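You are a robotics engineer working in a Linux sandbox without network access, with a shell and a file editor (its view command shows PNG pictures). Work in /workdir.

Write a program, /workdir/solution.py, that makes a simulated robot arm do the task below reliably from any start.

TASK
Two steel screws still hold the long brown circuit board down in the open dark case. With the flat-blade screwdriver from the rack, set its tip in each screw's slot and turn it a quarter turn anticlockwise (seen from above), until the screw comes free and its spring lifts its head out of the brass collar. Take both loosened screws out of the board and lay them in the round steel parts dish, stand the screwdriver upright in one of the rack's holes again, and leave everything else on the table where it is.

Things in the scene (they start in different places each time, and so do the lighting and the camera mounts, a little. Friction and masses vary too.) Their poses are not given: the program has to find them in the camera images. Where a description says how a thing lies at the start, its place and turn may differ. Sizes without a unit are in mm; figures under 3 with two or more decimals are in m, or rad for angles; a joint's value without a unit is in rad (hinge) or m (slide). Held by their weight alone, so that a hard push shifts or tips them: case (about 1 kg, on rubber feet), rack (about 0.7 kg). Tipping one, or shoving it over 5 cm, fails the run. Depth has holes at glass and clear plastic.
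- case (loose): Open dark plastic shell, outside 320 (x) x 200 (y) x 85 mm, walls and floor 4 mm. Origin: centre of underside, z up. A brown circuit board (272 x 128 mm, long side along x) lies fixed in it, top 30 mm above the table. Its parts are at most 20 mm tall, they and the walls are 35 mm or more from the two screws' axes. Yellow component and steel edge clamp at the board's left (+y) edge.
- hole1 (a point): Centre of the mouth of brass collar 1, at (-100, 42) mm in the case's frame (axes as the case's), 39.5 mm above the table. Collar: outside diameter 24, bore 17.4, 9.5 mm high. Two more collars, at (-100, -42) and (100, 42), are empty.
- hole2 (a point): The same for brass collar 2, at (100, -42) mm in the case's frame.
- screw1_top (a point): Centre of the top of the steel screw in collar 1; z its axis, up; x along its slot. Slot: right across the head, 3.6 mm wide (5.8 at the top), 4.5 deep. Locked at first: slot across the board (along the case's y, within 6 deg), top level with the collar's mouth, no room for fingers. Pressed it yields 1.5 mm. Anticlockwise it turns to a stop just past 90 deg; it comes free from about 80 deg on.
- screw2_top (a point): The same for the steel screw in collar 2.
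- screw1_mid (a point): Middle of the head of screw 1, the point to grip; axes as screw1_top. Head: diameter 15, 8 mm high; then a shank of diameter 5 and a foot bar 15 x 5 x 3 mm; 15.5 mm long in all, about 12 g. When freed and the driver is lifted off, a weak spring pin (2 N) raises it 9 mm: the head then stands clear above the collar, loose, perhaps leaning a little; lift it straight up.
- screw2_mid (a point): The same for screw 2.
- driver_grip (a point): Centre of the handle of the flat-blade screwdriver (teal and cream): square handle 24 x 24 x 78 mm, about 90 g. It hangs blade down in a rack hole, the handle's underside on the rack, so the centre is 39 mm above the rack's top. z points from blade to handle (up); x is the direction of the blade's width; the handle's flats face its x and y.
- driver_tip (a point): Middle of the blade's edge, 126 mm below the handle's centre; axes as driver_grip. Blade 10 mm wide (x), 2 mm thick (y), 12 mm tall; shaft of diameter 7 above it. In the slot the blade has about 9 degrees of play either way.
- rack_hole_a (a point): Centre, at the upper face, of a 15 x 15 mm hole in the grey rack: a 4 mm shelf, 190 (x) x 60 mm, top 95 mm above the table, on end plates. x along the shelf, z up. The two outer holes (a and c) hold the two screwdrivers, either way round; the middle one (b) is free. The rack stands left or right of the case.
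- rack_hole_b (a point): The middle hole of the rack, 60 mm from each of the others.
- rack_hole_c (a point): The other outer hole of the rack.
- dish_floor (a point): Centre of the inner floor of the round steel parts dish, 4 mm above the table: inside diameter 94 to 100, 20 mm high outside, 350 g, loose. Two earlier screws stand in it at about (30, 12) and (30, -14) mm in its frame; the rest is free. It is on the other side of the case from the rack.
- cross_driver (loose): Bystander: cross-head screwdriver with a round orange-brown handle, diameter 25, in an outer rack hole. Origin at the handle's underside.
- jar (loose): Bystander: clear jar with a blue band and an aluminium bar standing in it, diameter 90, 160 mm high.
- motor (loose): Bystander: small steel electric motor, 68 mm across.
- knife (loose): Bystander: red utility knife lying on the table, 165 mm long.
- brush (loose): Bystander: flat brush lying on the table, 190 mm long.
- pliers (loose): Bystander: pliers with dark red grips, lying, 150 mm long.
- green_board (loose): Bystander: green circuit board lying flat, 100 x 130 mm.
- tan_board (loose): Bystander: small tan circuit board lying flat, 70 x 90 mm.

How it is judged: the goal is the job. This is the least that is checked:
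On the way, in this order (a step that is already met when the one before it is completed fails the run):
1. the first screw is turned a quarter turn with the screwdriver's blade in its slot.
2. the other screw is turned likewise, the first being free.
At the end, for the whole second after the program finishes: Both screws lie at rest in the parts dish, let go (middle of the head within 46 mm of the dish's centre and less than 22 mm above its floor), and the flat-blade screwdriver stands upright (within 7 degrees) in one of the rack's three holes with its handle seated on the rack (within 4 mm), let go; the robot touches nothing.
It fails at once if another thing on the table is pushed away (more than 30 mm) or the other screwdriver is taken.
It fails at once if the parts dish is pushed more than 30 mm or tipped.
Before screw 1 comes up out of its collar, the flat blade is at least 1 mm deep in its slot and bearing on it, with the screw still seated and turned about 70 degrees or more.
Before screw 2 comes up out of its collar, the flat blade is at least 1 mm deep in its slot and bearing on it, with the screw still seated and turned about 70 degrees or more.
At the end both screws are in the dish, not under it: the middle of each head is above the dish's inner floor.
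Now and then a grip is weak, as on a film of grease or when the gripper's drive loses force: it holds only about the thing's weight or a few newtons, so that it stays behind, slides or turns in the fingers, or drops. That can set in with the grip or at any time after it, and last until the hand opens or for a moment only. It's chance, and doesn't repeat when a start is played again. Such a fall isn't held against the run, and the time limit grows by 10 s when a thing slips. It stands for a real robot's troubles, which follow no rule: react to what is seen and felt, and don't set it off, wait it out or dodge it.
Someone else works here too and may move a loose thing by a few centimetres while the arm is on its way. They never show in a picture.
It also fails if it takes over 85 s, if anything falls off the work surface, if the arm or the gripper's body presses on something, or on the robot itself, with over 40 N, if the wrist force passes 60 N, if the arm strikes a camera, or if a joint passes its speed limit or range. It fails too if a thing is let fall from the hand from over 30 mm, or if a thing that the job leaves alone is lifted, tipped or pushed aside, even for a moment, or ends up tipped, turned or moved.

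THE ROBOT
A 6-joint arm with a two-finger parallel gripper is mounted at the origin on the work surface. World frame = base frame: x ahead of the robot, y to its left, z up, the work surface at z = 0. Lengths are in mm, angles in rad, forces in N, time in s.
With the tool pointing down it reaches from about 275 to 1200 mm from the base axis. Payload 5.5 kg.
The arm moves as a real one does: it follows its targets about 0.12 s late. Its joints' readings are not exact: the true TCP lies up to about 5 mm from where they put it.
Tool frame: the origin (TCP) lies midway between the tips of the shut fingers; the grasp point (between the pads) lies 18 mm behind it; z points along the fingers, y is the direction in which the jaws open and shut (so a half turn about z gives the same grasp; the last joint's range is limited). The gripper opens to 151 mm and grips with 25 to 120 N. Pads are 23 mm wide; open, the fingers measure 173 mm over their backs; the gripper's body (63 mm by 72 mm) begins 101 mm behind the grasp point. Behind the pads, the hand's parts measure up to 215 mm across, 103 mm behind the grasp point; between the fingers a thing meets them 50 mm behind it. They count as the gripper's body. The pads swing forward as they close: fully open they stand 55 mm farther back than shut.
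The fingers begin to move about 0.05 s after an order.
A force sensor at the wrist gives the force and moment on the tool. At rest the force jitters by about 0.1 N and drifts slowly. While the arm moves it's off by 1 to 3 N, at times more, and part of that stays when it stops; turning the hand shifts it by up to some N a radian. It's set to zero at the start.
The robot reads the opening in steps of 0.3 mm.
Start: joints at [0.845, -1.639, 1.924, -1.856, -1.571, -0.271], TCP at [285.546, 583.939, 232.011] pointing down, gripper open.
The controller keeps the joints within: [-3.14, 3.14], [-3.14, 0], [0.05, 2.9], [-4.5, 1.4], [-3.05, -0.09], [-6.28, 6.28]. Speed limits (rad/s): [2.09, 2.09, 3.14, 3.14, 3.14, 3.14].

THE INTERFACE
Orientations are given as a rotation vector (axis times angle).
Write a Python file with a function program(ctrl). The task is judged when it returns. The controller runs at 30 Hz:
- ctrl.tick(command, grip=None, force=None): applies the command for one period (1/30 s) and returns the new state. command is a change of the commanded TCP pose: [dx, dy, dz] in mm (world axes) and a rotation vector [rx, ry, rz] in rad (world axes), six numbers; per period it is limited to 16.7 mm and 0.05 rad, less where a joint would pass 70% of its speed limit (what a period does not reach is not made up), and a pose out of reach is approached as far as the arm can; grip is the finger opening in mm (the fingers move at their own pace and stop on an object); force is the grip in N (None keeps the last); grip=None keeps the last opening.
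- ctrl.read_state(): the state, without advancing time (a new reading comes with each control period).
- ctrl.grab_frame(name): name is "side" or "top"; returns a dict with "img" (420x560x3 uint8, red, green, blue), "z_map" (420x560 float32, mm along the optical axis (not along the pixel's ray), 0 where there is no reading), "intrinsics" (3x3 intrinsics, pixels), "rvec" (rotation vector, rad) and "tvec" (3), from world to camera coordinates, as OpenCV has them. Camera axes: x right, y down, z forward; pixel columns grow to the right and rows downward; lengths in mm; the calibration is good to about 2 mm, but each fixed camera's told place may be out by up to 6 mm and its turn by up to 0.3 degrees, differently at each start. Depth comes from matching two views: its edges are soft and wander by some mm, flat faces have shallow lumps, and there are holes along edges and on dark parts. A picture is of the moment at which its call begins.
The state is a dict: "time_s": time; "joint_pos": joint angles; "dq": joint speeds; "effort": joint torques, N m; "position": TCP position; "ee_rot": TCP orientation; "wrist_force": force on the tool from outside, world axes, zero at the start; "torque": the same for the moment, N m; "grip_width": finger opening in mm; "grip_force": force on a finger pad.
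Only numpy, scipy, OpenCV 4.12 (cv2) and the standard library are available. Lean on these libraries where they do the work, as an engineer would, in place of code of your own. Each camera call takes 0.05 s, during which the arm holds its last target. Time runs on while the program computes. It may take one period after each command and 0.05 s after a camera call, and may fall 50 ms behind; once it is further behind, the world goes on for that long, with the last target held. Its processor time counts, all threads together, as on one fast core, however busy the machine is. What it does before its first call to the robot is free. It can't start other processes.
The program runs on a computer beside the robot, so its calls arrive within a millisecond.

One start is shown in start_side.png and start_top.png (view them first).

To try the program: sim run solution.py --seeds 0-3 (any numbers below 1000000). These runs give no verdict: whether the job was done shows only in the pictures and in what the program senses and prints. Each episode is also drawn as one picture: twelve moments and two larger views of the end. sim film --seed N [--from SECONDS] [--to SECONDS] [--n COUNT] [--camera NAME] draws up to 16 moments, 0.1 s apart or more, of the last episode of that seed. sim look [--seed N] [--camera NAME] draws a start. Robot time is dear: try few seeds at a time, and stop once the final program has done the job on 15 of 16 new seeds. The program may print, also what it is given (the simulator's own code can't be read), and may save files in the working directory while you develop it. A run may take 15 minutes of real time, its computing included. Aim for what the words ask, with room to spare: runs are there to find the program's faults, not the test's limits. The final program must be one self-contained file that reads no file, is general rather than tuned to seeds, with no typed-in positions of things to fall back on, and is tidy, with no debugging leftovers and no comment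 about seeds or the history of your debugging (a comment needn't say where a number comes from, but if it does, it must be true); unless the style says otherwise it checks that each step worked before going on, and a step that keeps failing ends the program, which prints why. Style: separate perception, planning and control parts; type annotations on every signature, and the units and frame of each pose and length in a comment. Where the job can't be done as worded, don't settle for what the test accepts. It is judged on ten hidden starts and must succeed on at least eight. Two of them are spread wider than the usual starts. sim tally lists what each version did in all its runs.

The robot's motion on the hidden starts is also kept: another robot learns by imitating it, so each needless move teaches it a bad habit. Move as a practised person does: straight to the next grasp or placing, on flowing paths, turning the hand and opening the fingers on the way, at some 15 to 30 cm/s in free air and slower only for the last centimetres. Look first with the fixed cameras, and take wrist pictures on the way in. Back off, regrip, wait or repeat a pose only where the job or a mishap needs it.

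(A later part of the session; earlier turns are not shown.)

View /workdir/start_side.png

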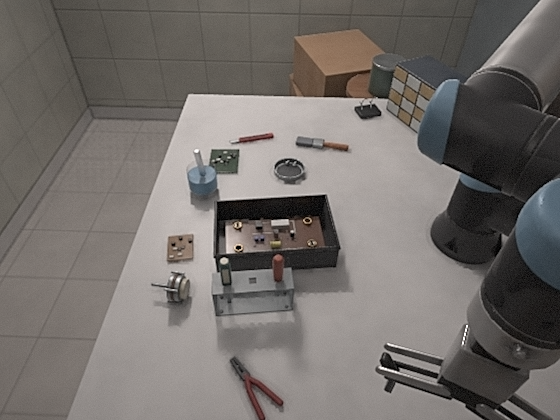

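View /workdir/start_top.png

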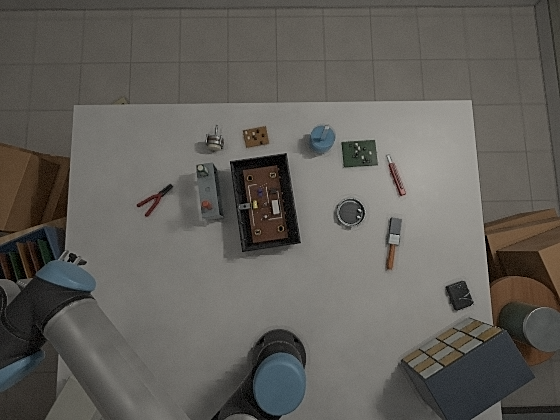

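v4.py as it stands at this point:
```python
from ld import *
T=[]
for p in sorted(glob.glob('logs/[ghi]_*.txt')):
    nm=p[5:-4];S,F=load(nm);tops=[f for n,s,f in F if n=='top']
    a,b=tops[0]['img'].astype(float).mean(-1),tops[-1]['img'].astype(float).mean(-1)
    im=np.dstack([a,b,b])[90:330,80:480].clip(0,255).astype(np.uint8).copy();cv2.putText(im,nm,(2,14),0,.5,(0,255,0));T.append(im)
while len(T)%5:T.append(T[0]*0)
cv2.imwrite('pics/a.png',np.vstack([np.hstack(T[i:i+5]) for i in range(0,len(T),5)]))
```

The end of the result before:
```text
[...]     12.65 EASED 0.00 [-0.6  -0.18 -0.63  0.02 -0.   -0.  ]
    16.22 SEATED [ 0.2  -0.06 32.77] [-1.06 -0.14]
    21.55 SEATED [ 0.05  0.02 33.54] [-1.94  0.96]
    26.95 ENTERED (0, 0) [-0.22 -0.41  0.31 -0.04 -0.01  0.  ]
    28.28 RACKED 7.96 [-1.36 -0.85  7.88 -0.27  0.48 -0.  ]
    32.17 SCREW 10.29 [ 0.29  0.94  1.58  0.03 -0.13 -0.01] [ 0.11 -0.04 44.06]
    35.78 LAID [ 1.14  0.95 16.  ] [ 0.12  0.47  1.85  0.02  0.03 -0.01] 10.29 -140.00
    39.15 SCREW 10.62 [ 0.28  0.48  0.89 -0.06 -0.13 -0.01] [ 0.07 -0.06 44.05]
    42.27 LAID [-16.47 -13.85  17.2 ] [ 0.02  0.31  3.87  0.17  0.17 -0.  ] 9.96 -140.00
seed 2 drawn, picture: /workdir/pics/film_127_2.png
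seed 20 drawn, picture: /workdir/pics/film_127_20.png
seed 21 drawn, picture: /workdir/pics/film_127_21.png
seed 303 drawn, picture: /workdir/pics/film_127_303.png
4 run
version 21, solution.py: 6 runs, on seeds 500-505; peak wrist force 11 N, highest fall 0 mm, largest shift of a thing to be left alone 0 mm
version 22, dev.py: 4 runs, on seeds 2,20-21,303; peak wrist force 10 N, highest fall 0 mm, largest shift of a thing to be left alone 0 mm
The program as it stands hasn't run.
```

```bash
cd /workdir && md5sum solution.py; sim run solution.py --seeds 600-605 | grep -v drawn; sim tally | tail -2
```

```text
db68bfe94582ad989e1c98ceb975ec21  solution.py
seed 600: ran (36.73 s, 0.08 s of it while the program computed)
  peaks (forces smoothed over 0.04 s; joint_speed as a share of its limit): {'wrist_N': 9.44, 'joint_speed': 0.44}
  printed:
    Done: both screws are in the dish and the screwdriver stands in the rack
seed 601: ran (39.76 s, 0.09 s of it while the program computed)
  peaks (forces smoothed over 0.04 s; joint_speed as a share of its limit): {'wrist_N': 9.2, 'joint_speed': 0.52}
  printed:
    Done: both screws are in the dish and the screwdriver stands in the rack
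seed 602: ran (37.9 s, 0.1 s of it while the program computed)
  peaks (forces smoothed over 0.04 s; joint_speed as a share of its limit): {'wrist_N': 9.44, 'joint_speed': 0.55}
  printed:
    Done: both screws are in the dish and the screwdriver stands in the rack
seed 603: ran (35.49 s, 0.09 s of it while the program computed)
  peaks (forces smoothed over 0.04 s; joint_speed as a share of its limit): {'wrist_N': 9.77, 'joint_speed': 0.43}
  printed:
    Done: both screws are in the dish and the screwdriver stands in the rack
seed 604: ran (55.42 s, 0.08 s of it while the program computed)
  peaks (forces smoothed over 0.04 s; joint_speed as a share of its limit): {'wrist_N': 13.94, 'joint_speed': 0.47}
  printed:
    7.0 s: the grip went weak
    24.7 s: the grip gave way, taking hold again
    Done: both screws are in the dish and the screwdriver stands in the rack
seed 605: ran (37.04 s, 0.07 s of it while the program computed)
  peaks (forces smoothed over 0.04 s; joint_speed as a share of its limit): {'wrist_N': 10.2, 'joint_speed': 0.48}
  printed:
    Done: both screws are in the dish and the screwdriver stands in the rack
6 run
version 22, dev.py: 4 runs, on seeds 2,20-21,303; peak wrist force 10 N, highest fall 0 mm, largest shift of a thing to be left alone 0 mm
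version 23, solution.py as it stands: 6 runs, on seeds 600-605; peak wrist force 14 N, highest fall 0 mm, largest shift of a thing to be left alone 0 mm
```

```bash
cd /workdir && sim run solution.py --seeds 606-610 | grep -v drawn; sim run solution.py --seeds 611-615 | grep -v drawn; sim tally | tail -1; python3 - <<'EOF'
import cv2,glob,numpy as np
for part,seeds in enumerate((range(600,608),range(608,616))):
    T=[]
    for s in seeds:
        im=cv2.imread(sorted(glob.glob(f'/workdir/pics/film_*_{s}.png'))[-1])[675:]
        a=np.hstack([im[110:400,110:540],im[90:380,690:1120]]);cv2.putText(a,str(s),(4,16),0,.6,(0,255,0),2);T.append(a)
    cv2.imwrite(f'/workdir/pics/end{part}.png',cv2.resize(np.vstack([np.hstack(T[i:i+2]) for i in range(0,8,2)]),None,fx=1.15,fy=1.15,interpolation=cv2.INTER_CUBIC))
EOF
```

View /workdir/pics/end0.png

View /workdir/pics/end1.png

```text
seed 606: ran (35.9 s, 0.07 s of it while the program computed)
  peaks (forces smoothed over 0.04 s; joint_speed as a share of its limit): {'wrist_N': 10.13, 'joint_speed': 0.51}
  printed:
    Done: both screws are in the dish and the screwdriver stands in the rack
seed 607: ran (39.45 s, 0.08 s of it while the program computed)
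  peaks (forces smoothed over 0.04 s; joint_speed as a share of its limit): {'wrist_N': 9.97, 'joint_speed': 0.5}
  printed:
    Done: both screws are in the dish and the screwdriver stands in the rack
seed 608: ran (37.25 s, 0.08 s of it while the program computed)
  peaks (forces smoothed over 0.04 s; joint_speed as a share of its limit): {'wrist_N': 10.36, 'joint_speed': 0.6}
  printed:
    Done: both screws are in the dish and the screwdriver stands in the rack
seed 609: ran (40.02 s, 0.12 s of it while the program computed)
  peaks (forces smoothed over 0.04 s; joint_speed as a share of its limit): {'wrist_N': 10.39, 'joint_speed': 0.6}
  printed:
    Done: both screws are in the dish and the screwdriver stands in the rack
seed 610: ran (42.19 s, 0.06 s of it while the program computed)
  peaks (forces smoothed over 0.04 s; joint_speed as a share of its limit): {'wrist_N': 9.82, 'joint_speed': 0.6}
  printed:
    5.7 s: the grip went weak
    Done: both screws are in the dish and the screwdriver stands in the rack
5 run
seed 611: ran (39.02 s, 0.08 s of it while the program computed)
  peaks (forces smoothed over 0.04 s; joint_speed as a share of its limit): {'wrist_N': 10.3, 'joint_speed': 0.62}
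  printed:
    Done: both screws are in the dish and the screwdriver stands in the rack
seed 612: ran (39.68 s, 0.12 s of it while the program computed)
  peaks (forces smoothed over 0.04 s; joint_speed as a share of its limit): {'wrist_N': 10.14, 'joint_speed': 0.54}
  printed:
    Done: both screws are in the dish and the screwdriver stands in the rack
seed 613: ran (39.87 s, 0.07 s of it while the program computed)
  peaks (forces smoothed over 0.04 s; joint_speed as a share of its limit): {'wrist_N': 10.87, 'joint_speed': 0.62}
  printed:
    24.5 s: the grip went weak
    32.5 s: the grip went weak
    Done: both screws are in the dish and the screwdriver stands in the rack
seed 614: ran (38.95 s, 0.08 s of it while the program computed)
  peaks (forces smoothed over 0.04 s; joint_speed as a share of its limit): {'wrist_N': 9.14, 'joint_speed': 0.57}
  printed:
    5.2 s: the grip went weak
    Done: both screws are in the dish and the screwdriver stands in the rack
seed 615: ran (39.95 s, 0.08 s of it while the program computed)
  peaks (forces smoothed over 0.04 s; joint_speed as a share of its limit): {'wrist_N': 9.92, 'joint_speed': 0.53}
  printed:
    Done: both screws are in the dish and the screwdriver stands in the rack
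5 run
version 23, solution.py as it stands: 16 runs, on seeds 600-615; peak wrist force 14 N, highest fall 0 mm, largest shift of a thing to be left alone 0 mm
```

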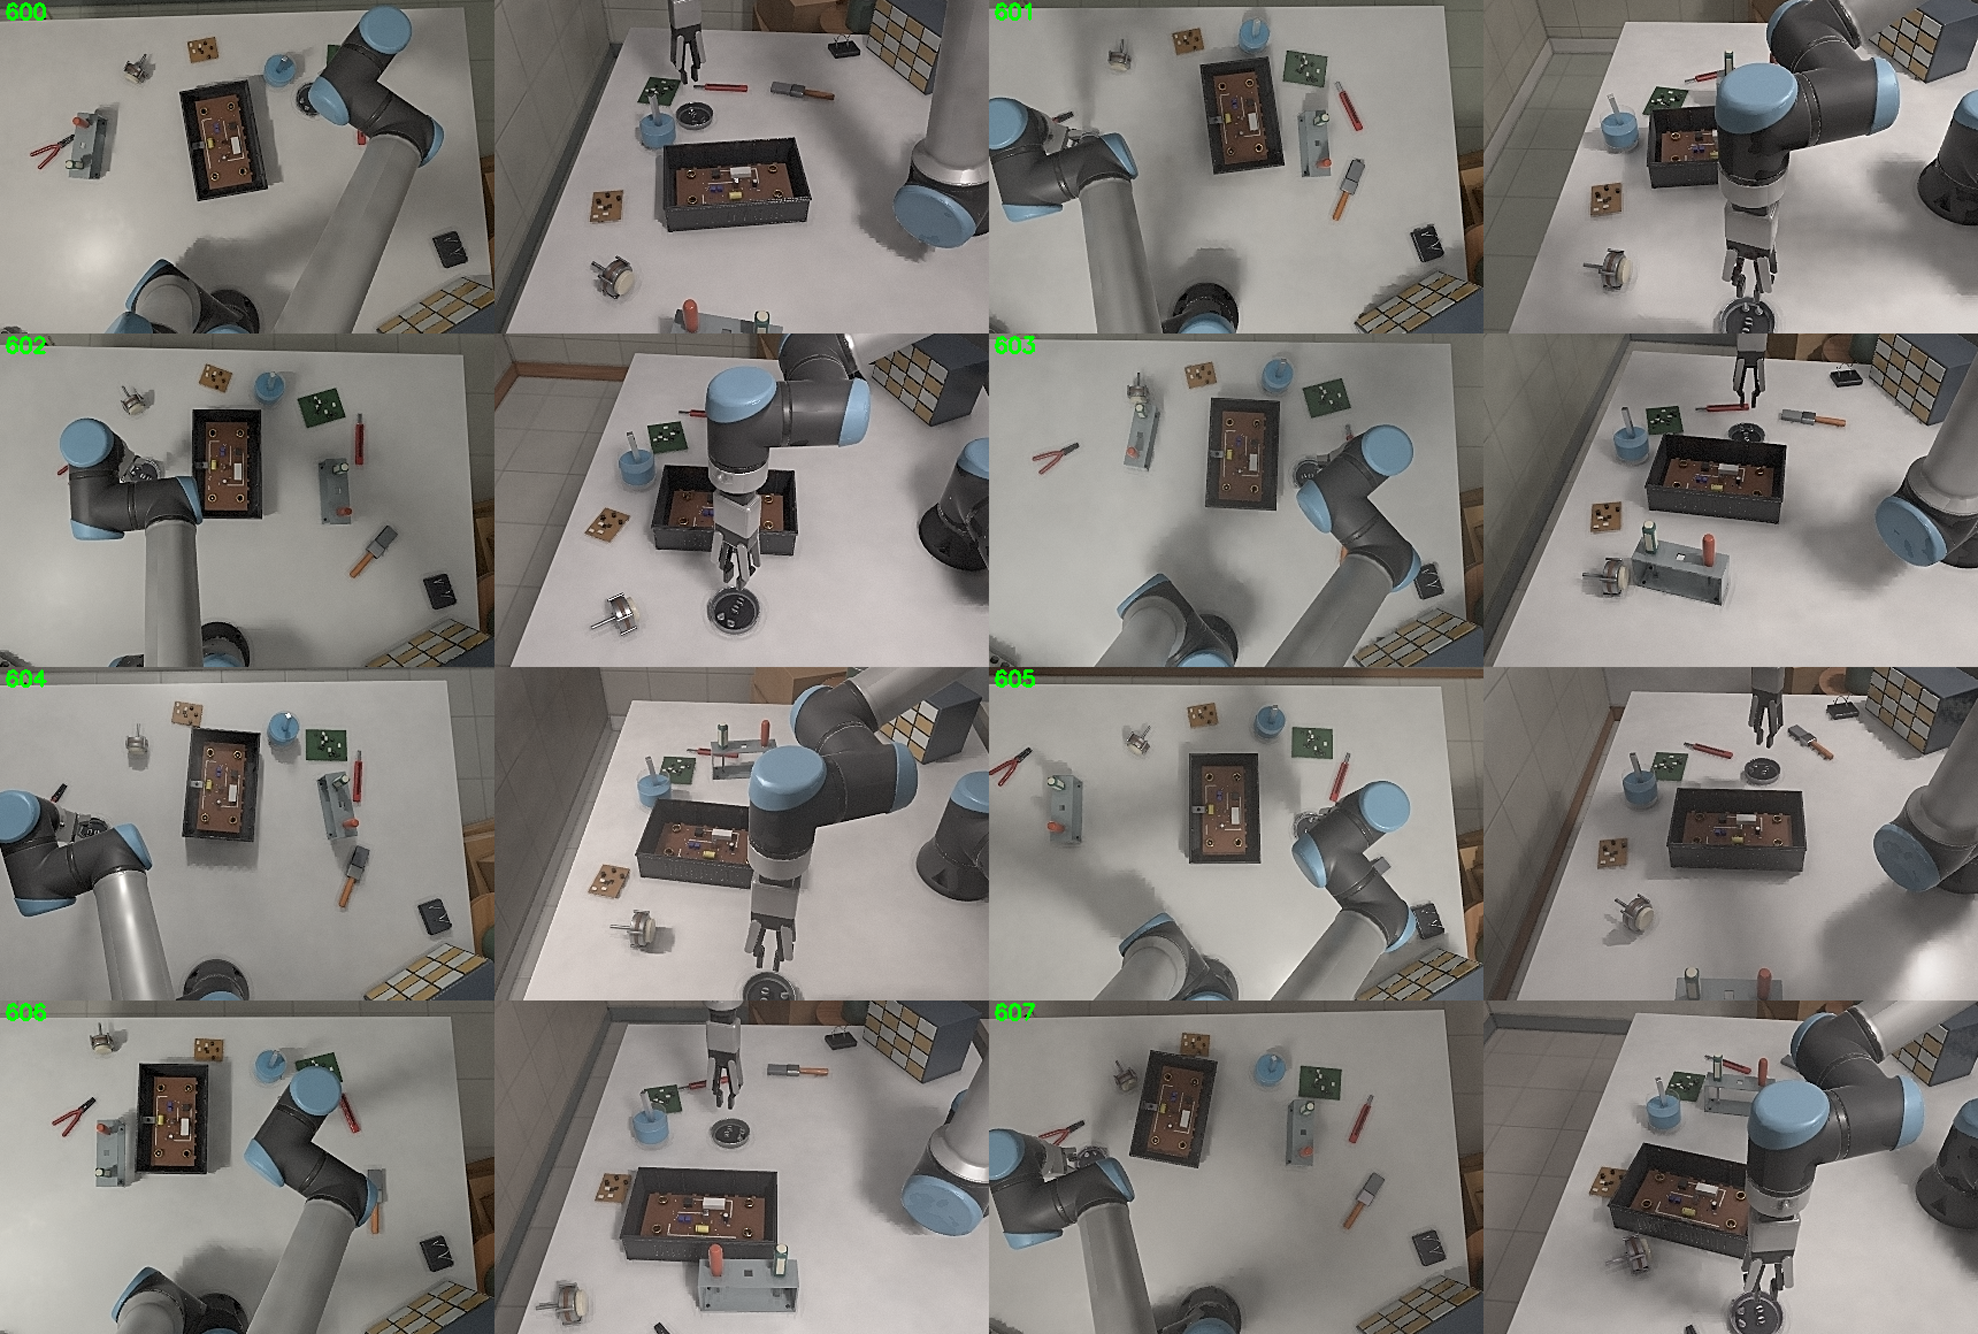

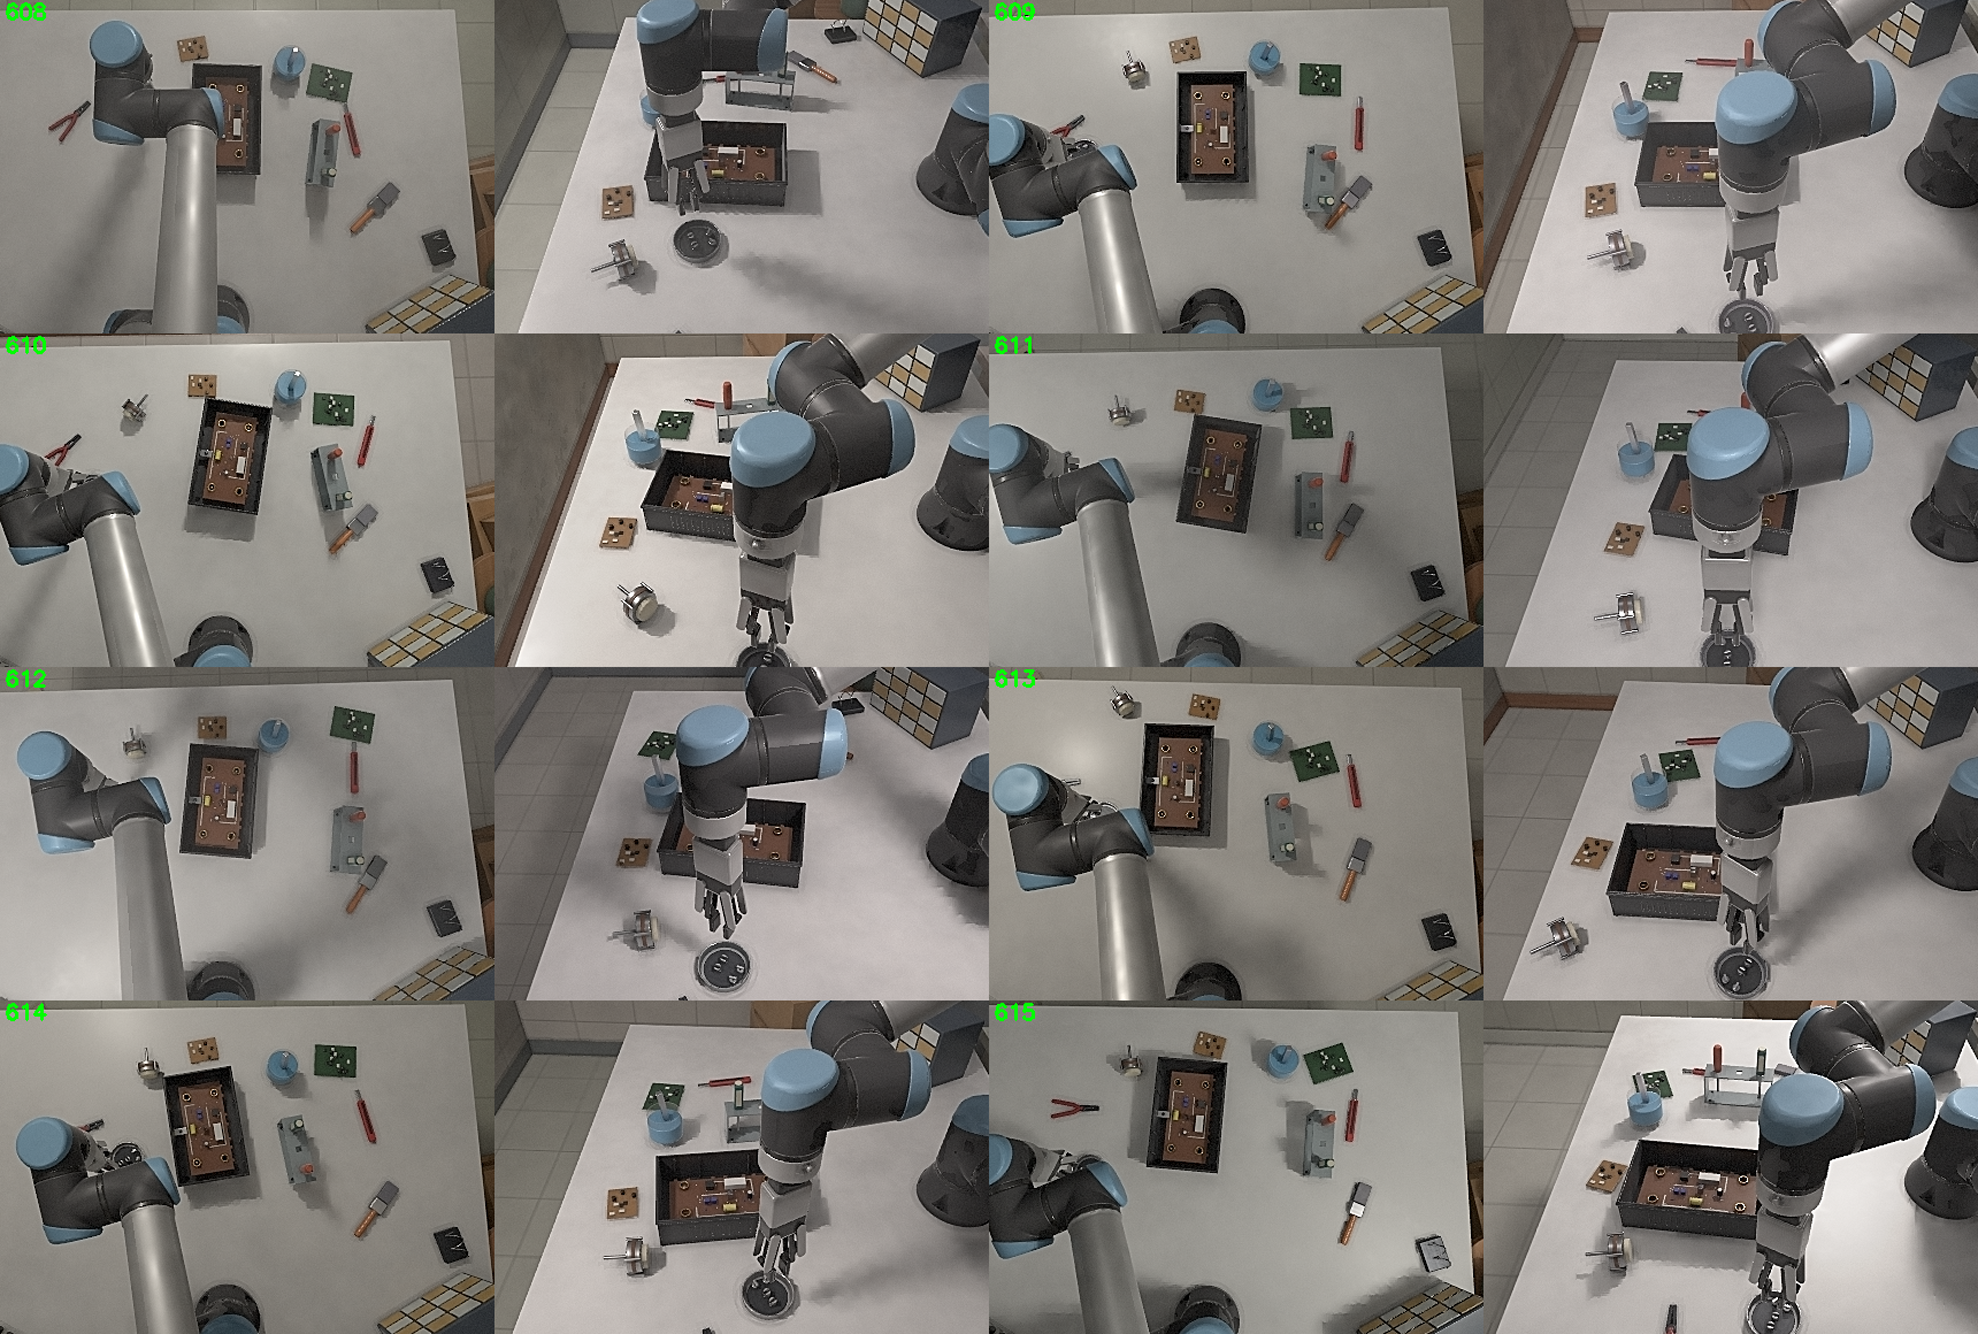

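```bash
cd /workdir && python3 - <<'EOF'
import cv2,glob,numpy as np
def c(s,x,y,n=55):
    im=cv2.imread(sorted(glob.glob(f'/workdir/pics/film_*_{s}.png'))[-1])[675:]
    a=cv2.resize(cv2.getRectSubPix(im,(2*n,2*n),(x,y)),(330,330),interpolation=cv2.INTER_CUBIC);a=(a*1.3).clip(0,255).astype(np.uint8);cv2.putText(a,str(s),(4,16),0,.6,(0,255,0),2);return a
T=[c(608,390,245),c(601,920,365,35),c(604,930,375,35),c(609,918,365,35),c(610,922,380,35),c(611,900,365,35),c(615,950,362,35),c(600,865,190,25),c(603,917,177,25),c(605,932,180,25)]
cv2.imwrite('pics/a.png',np.vstack([np.hstack(T[:5]),np.hstack(T[5:])]))
EOF
md5sum solution.py; grep -n -i -E "seed|LOG|debug|open\(\"|import " solution.py
```

View /workdir/pics/a.png

```text
db68bfe94582ad989e1c98ceb975ec21  solution.py
11:from __future__ import annotations
13:from dataclasses import dataclass
14:from typing import Any, Callable
16:import cv2
17:import numpy as np
18:from scipy import ndimage
19:from scipy.spatial.transform import Rotation
111:        self.tint = float(np.log(red / green))                   # of the light, on the grey table
196:    """Logarithm of the green channel, in which a contrast does not depend on the lighting."""
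197:    return np.log(colour[..., 1] + 10.0)
265:    brown = np.clip((np.log((red + 5) / (green + 5)) - view.camera.tint - 0.03) / 0.05, 0, 1)
287:            patch = 3 * brightness(colour) - 2 * np.log(colour[..., 0] + 10)   # brighter or less red
309:    light = np.log(colour.max(-1) + 10)
310:    hidden = (np.abs(height - 8) > 20) | (light < np.log(10.5)) | is_blue(colour)
359:    teal = np.log((green + 5) / (red + 5)) + view.camera.tint
451:    return float(np.log((red + 1) / (blue + 1))), float(np.nanmean(heights))
474:    colours = [np.log(view.plan_view(view.colour, place, z, size, step) + 30) for view, place in pair]
```

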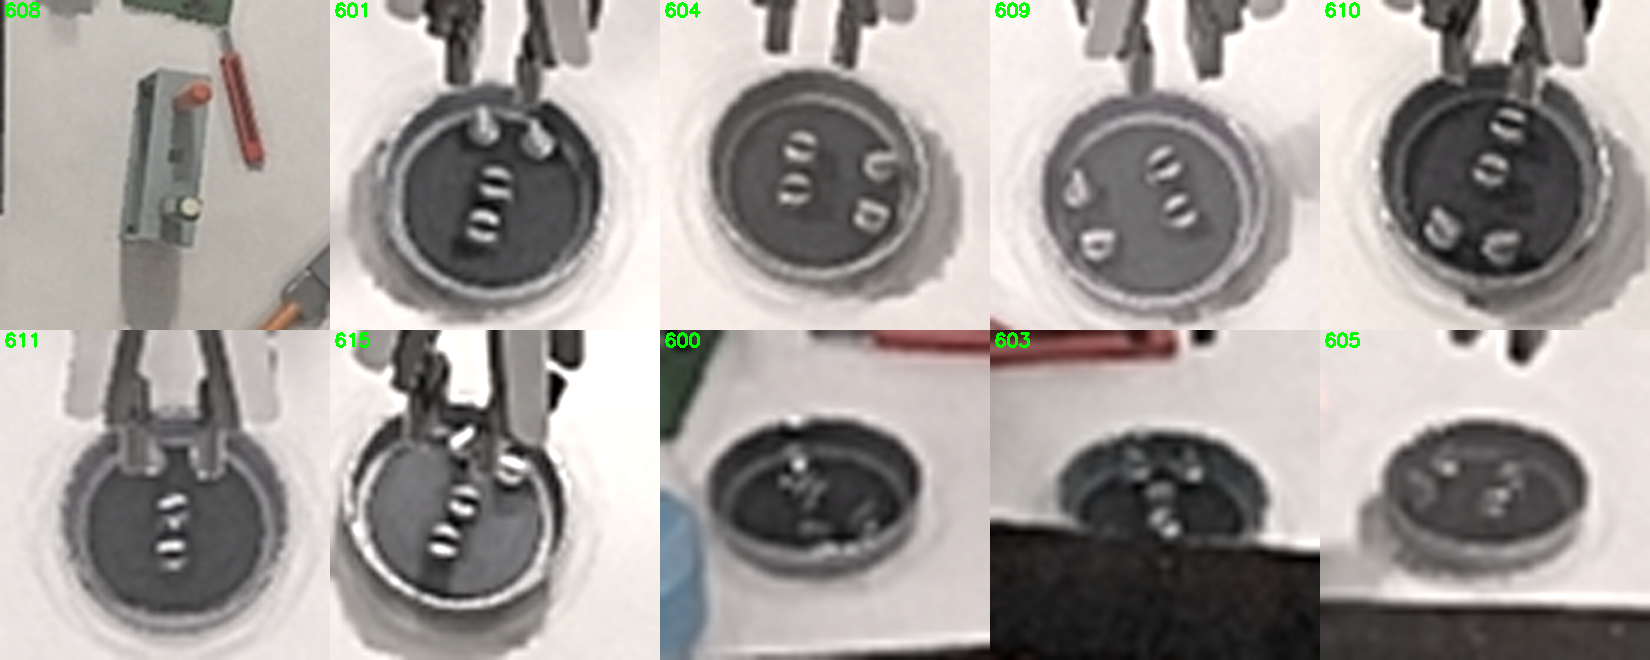

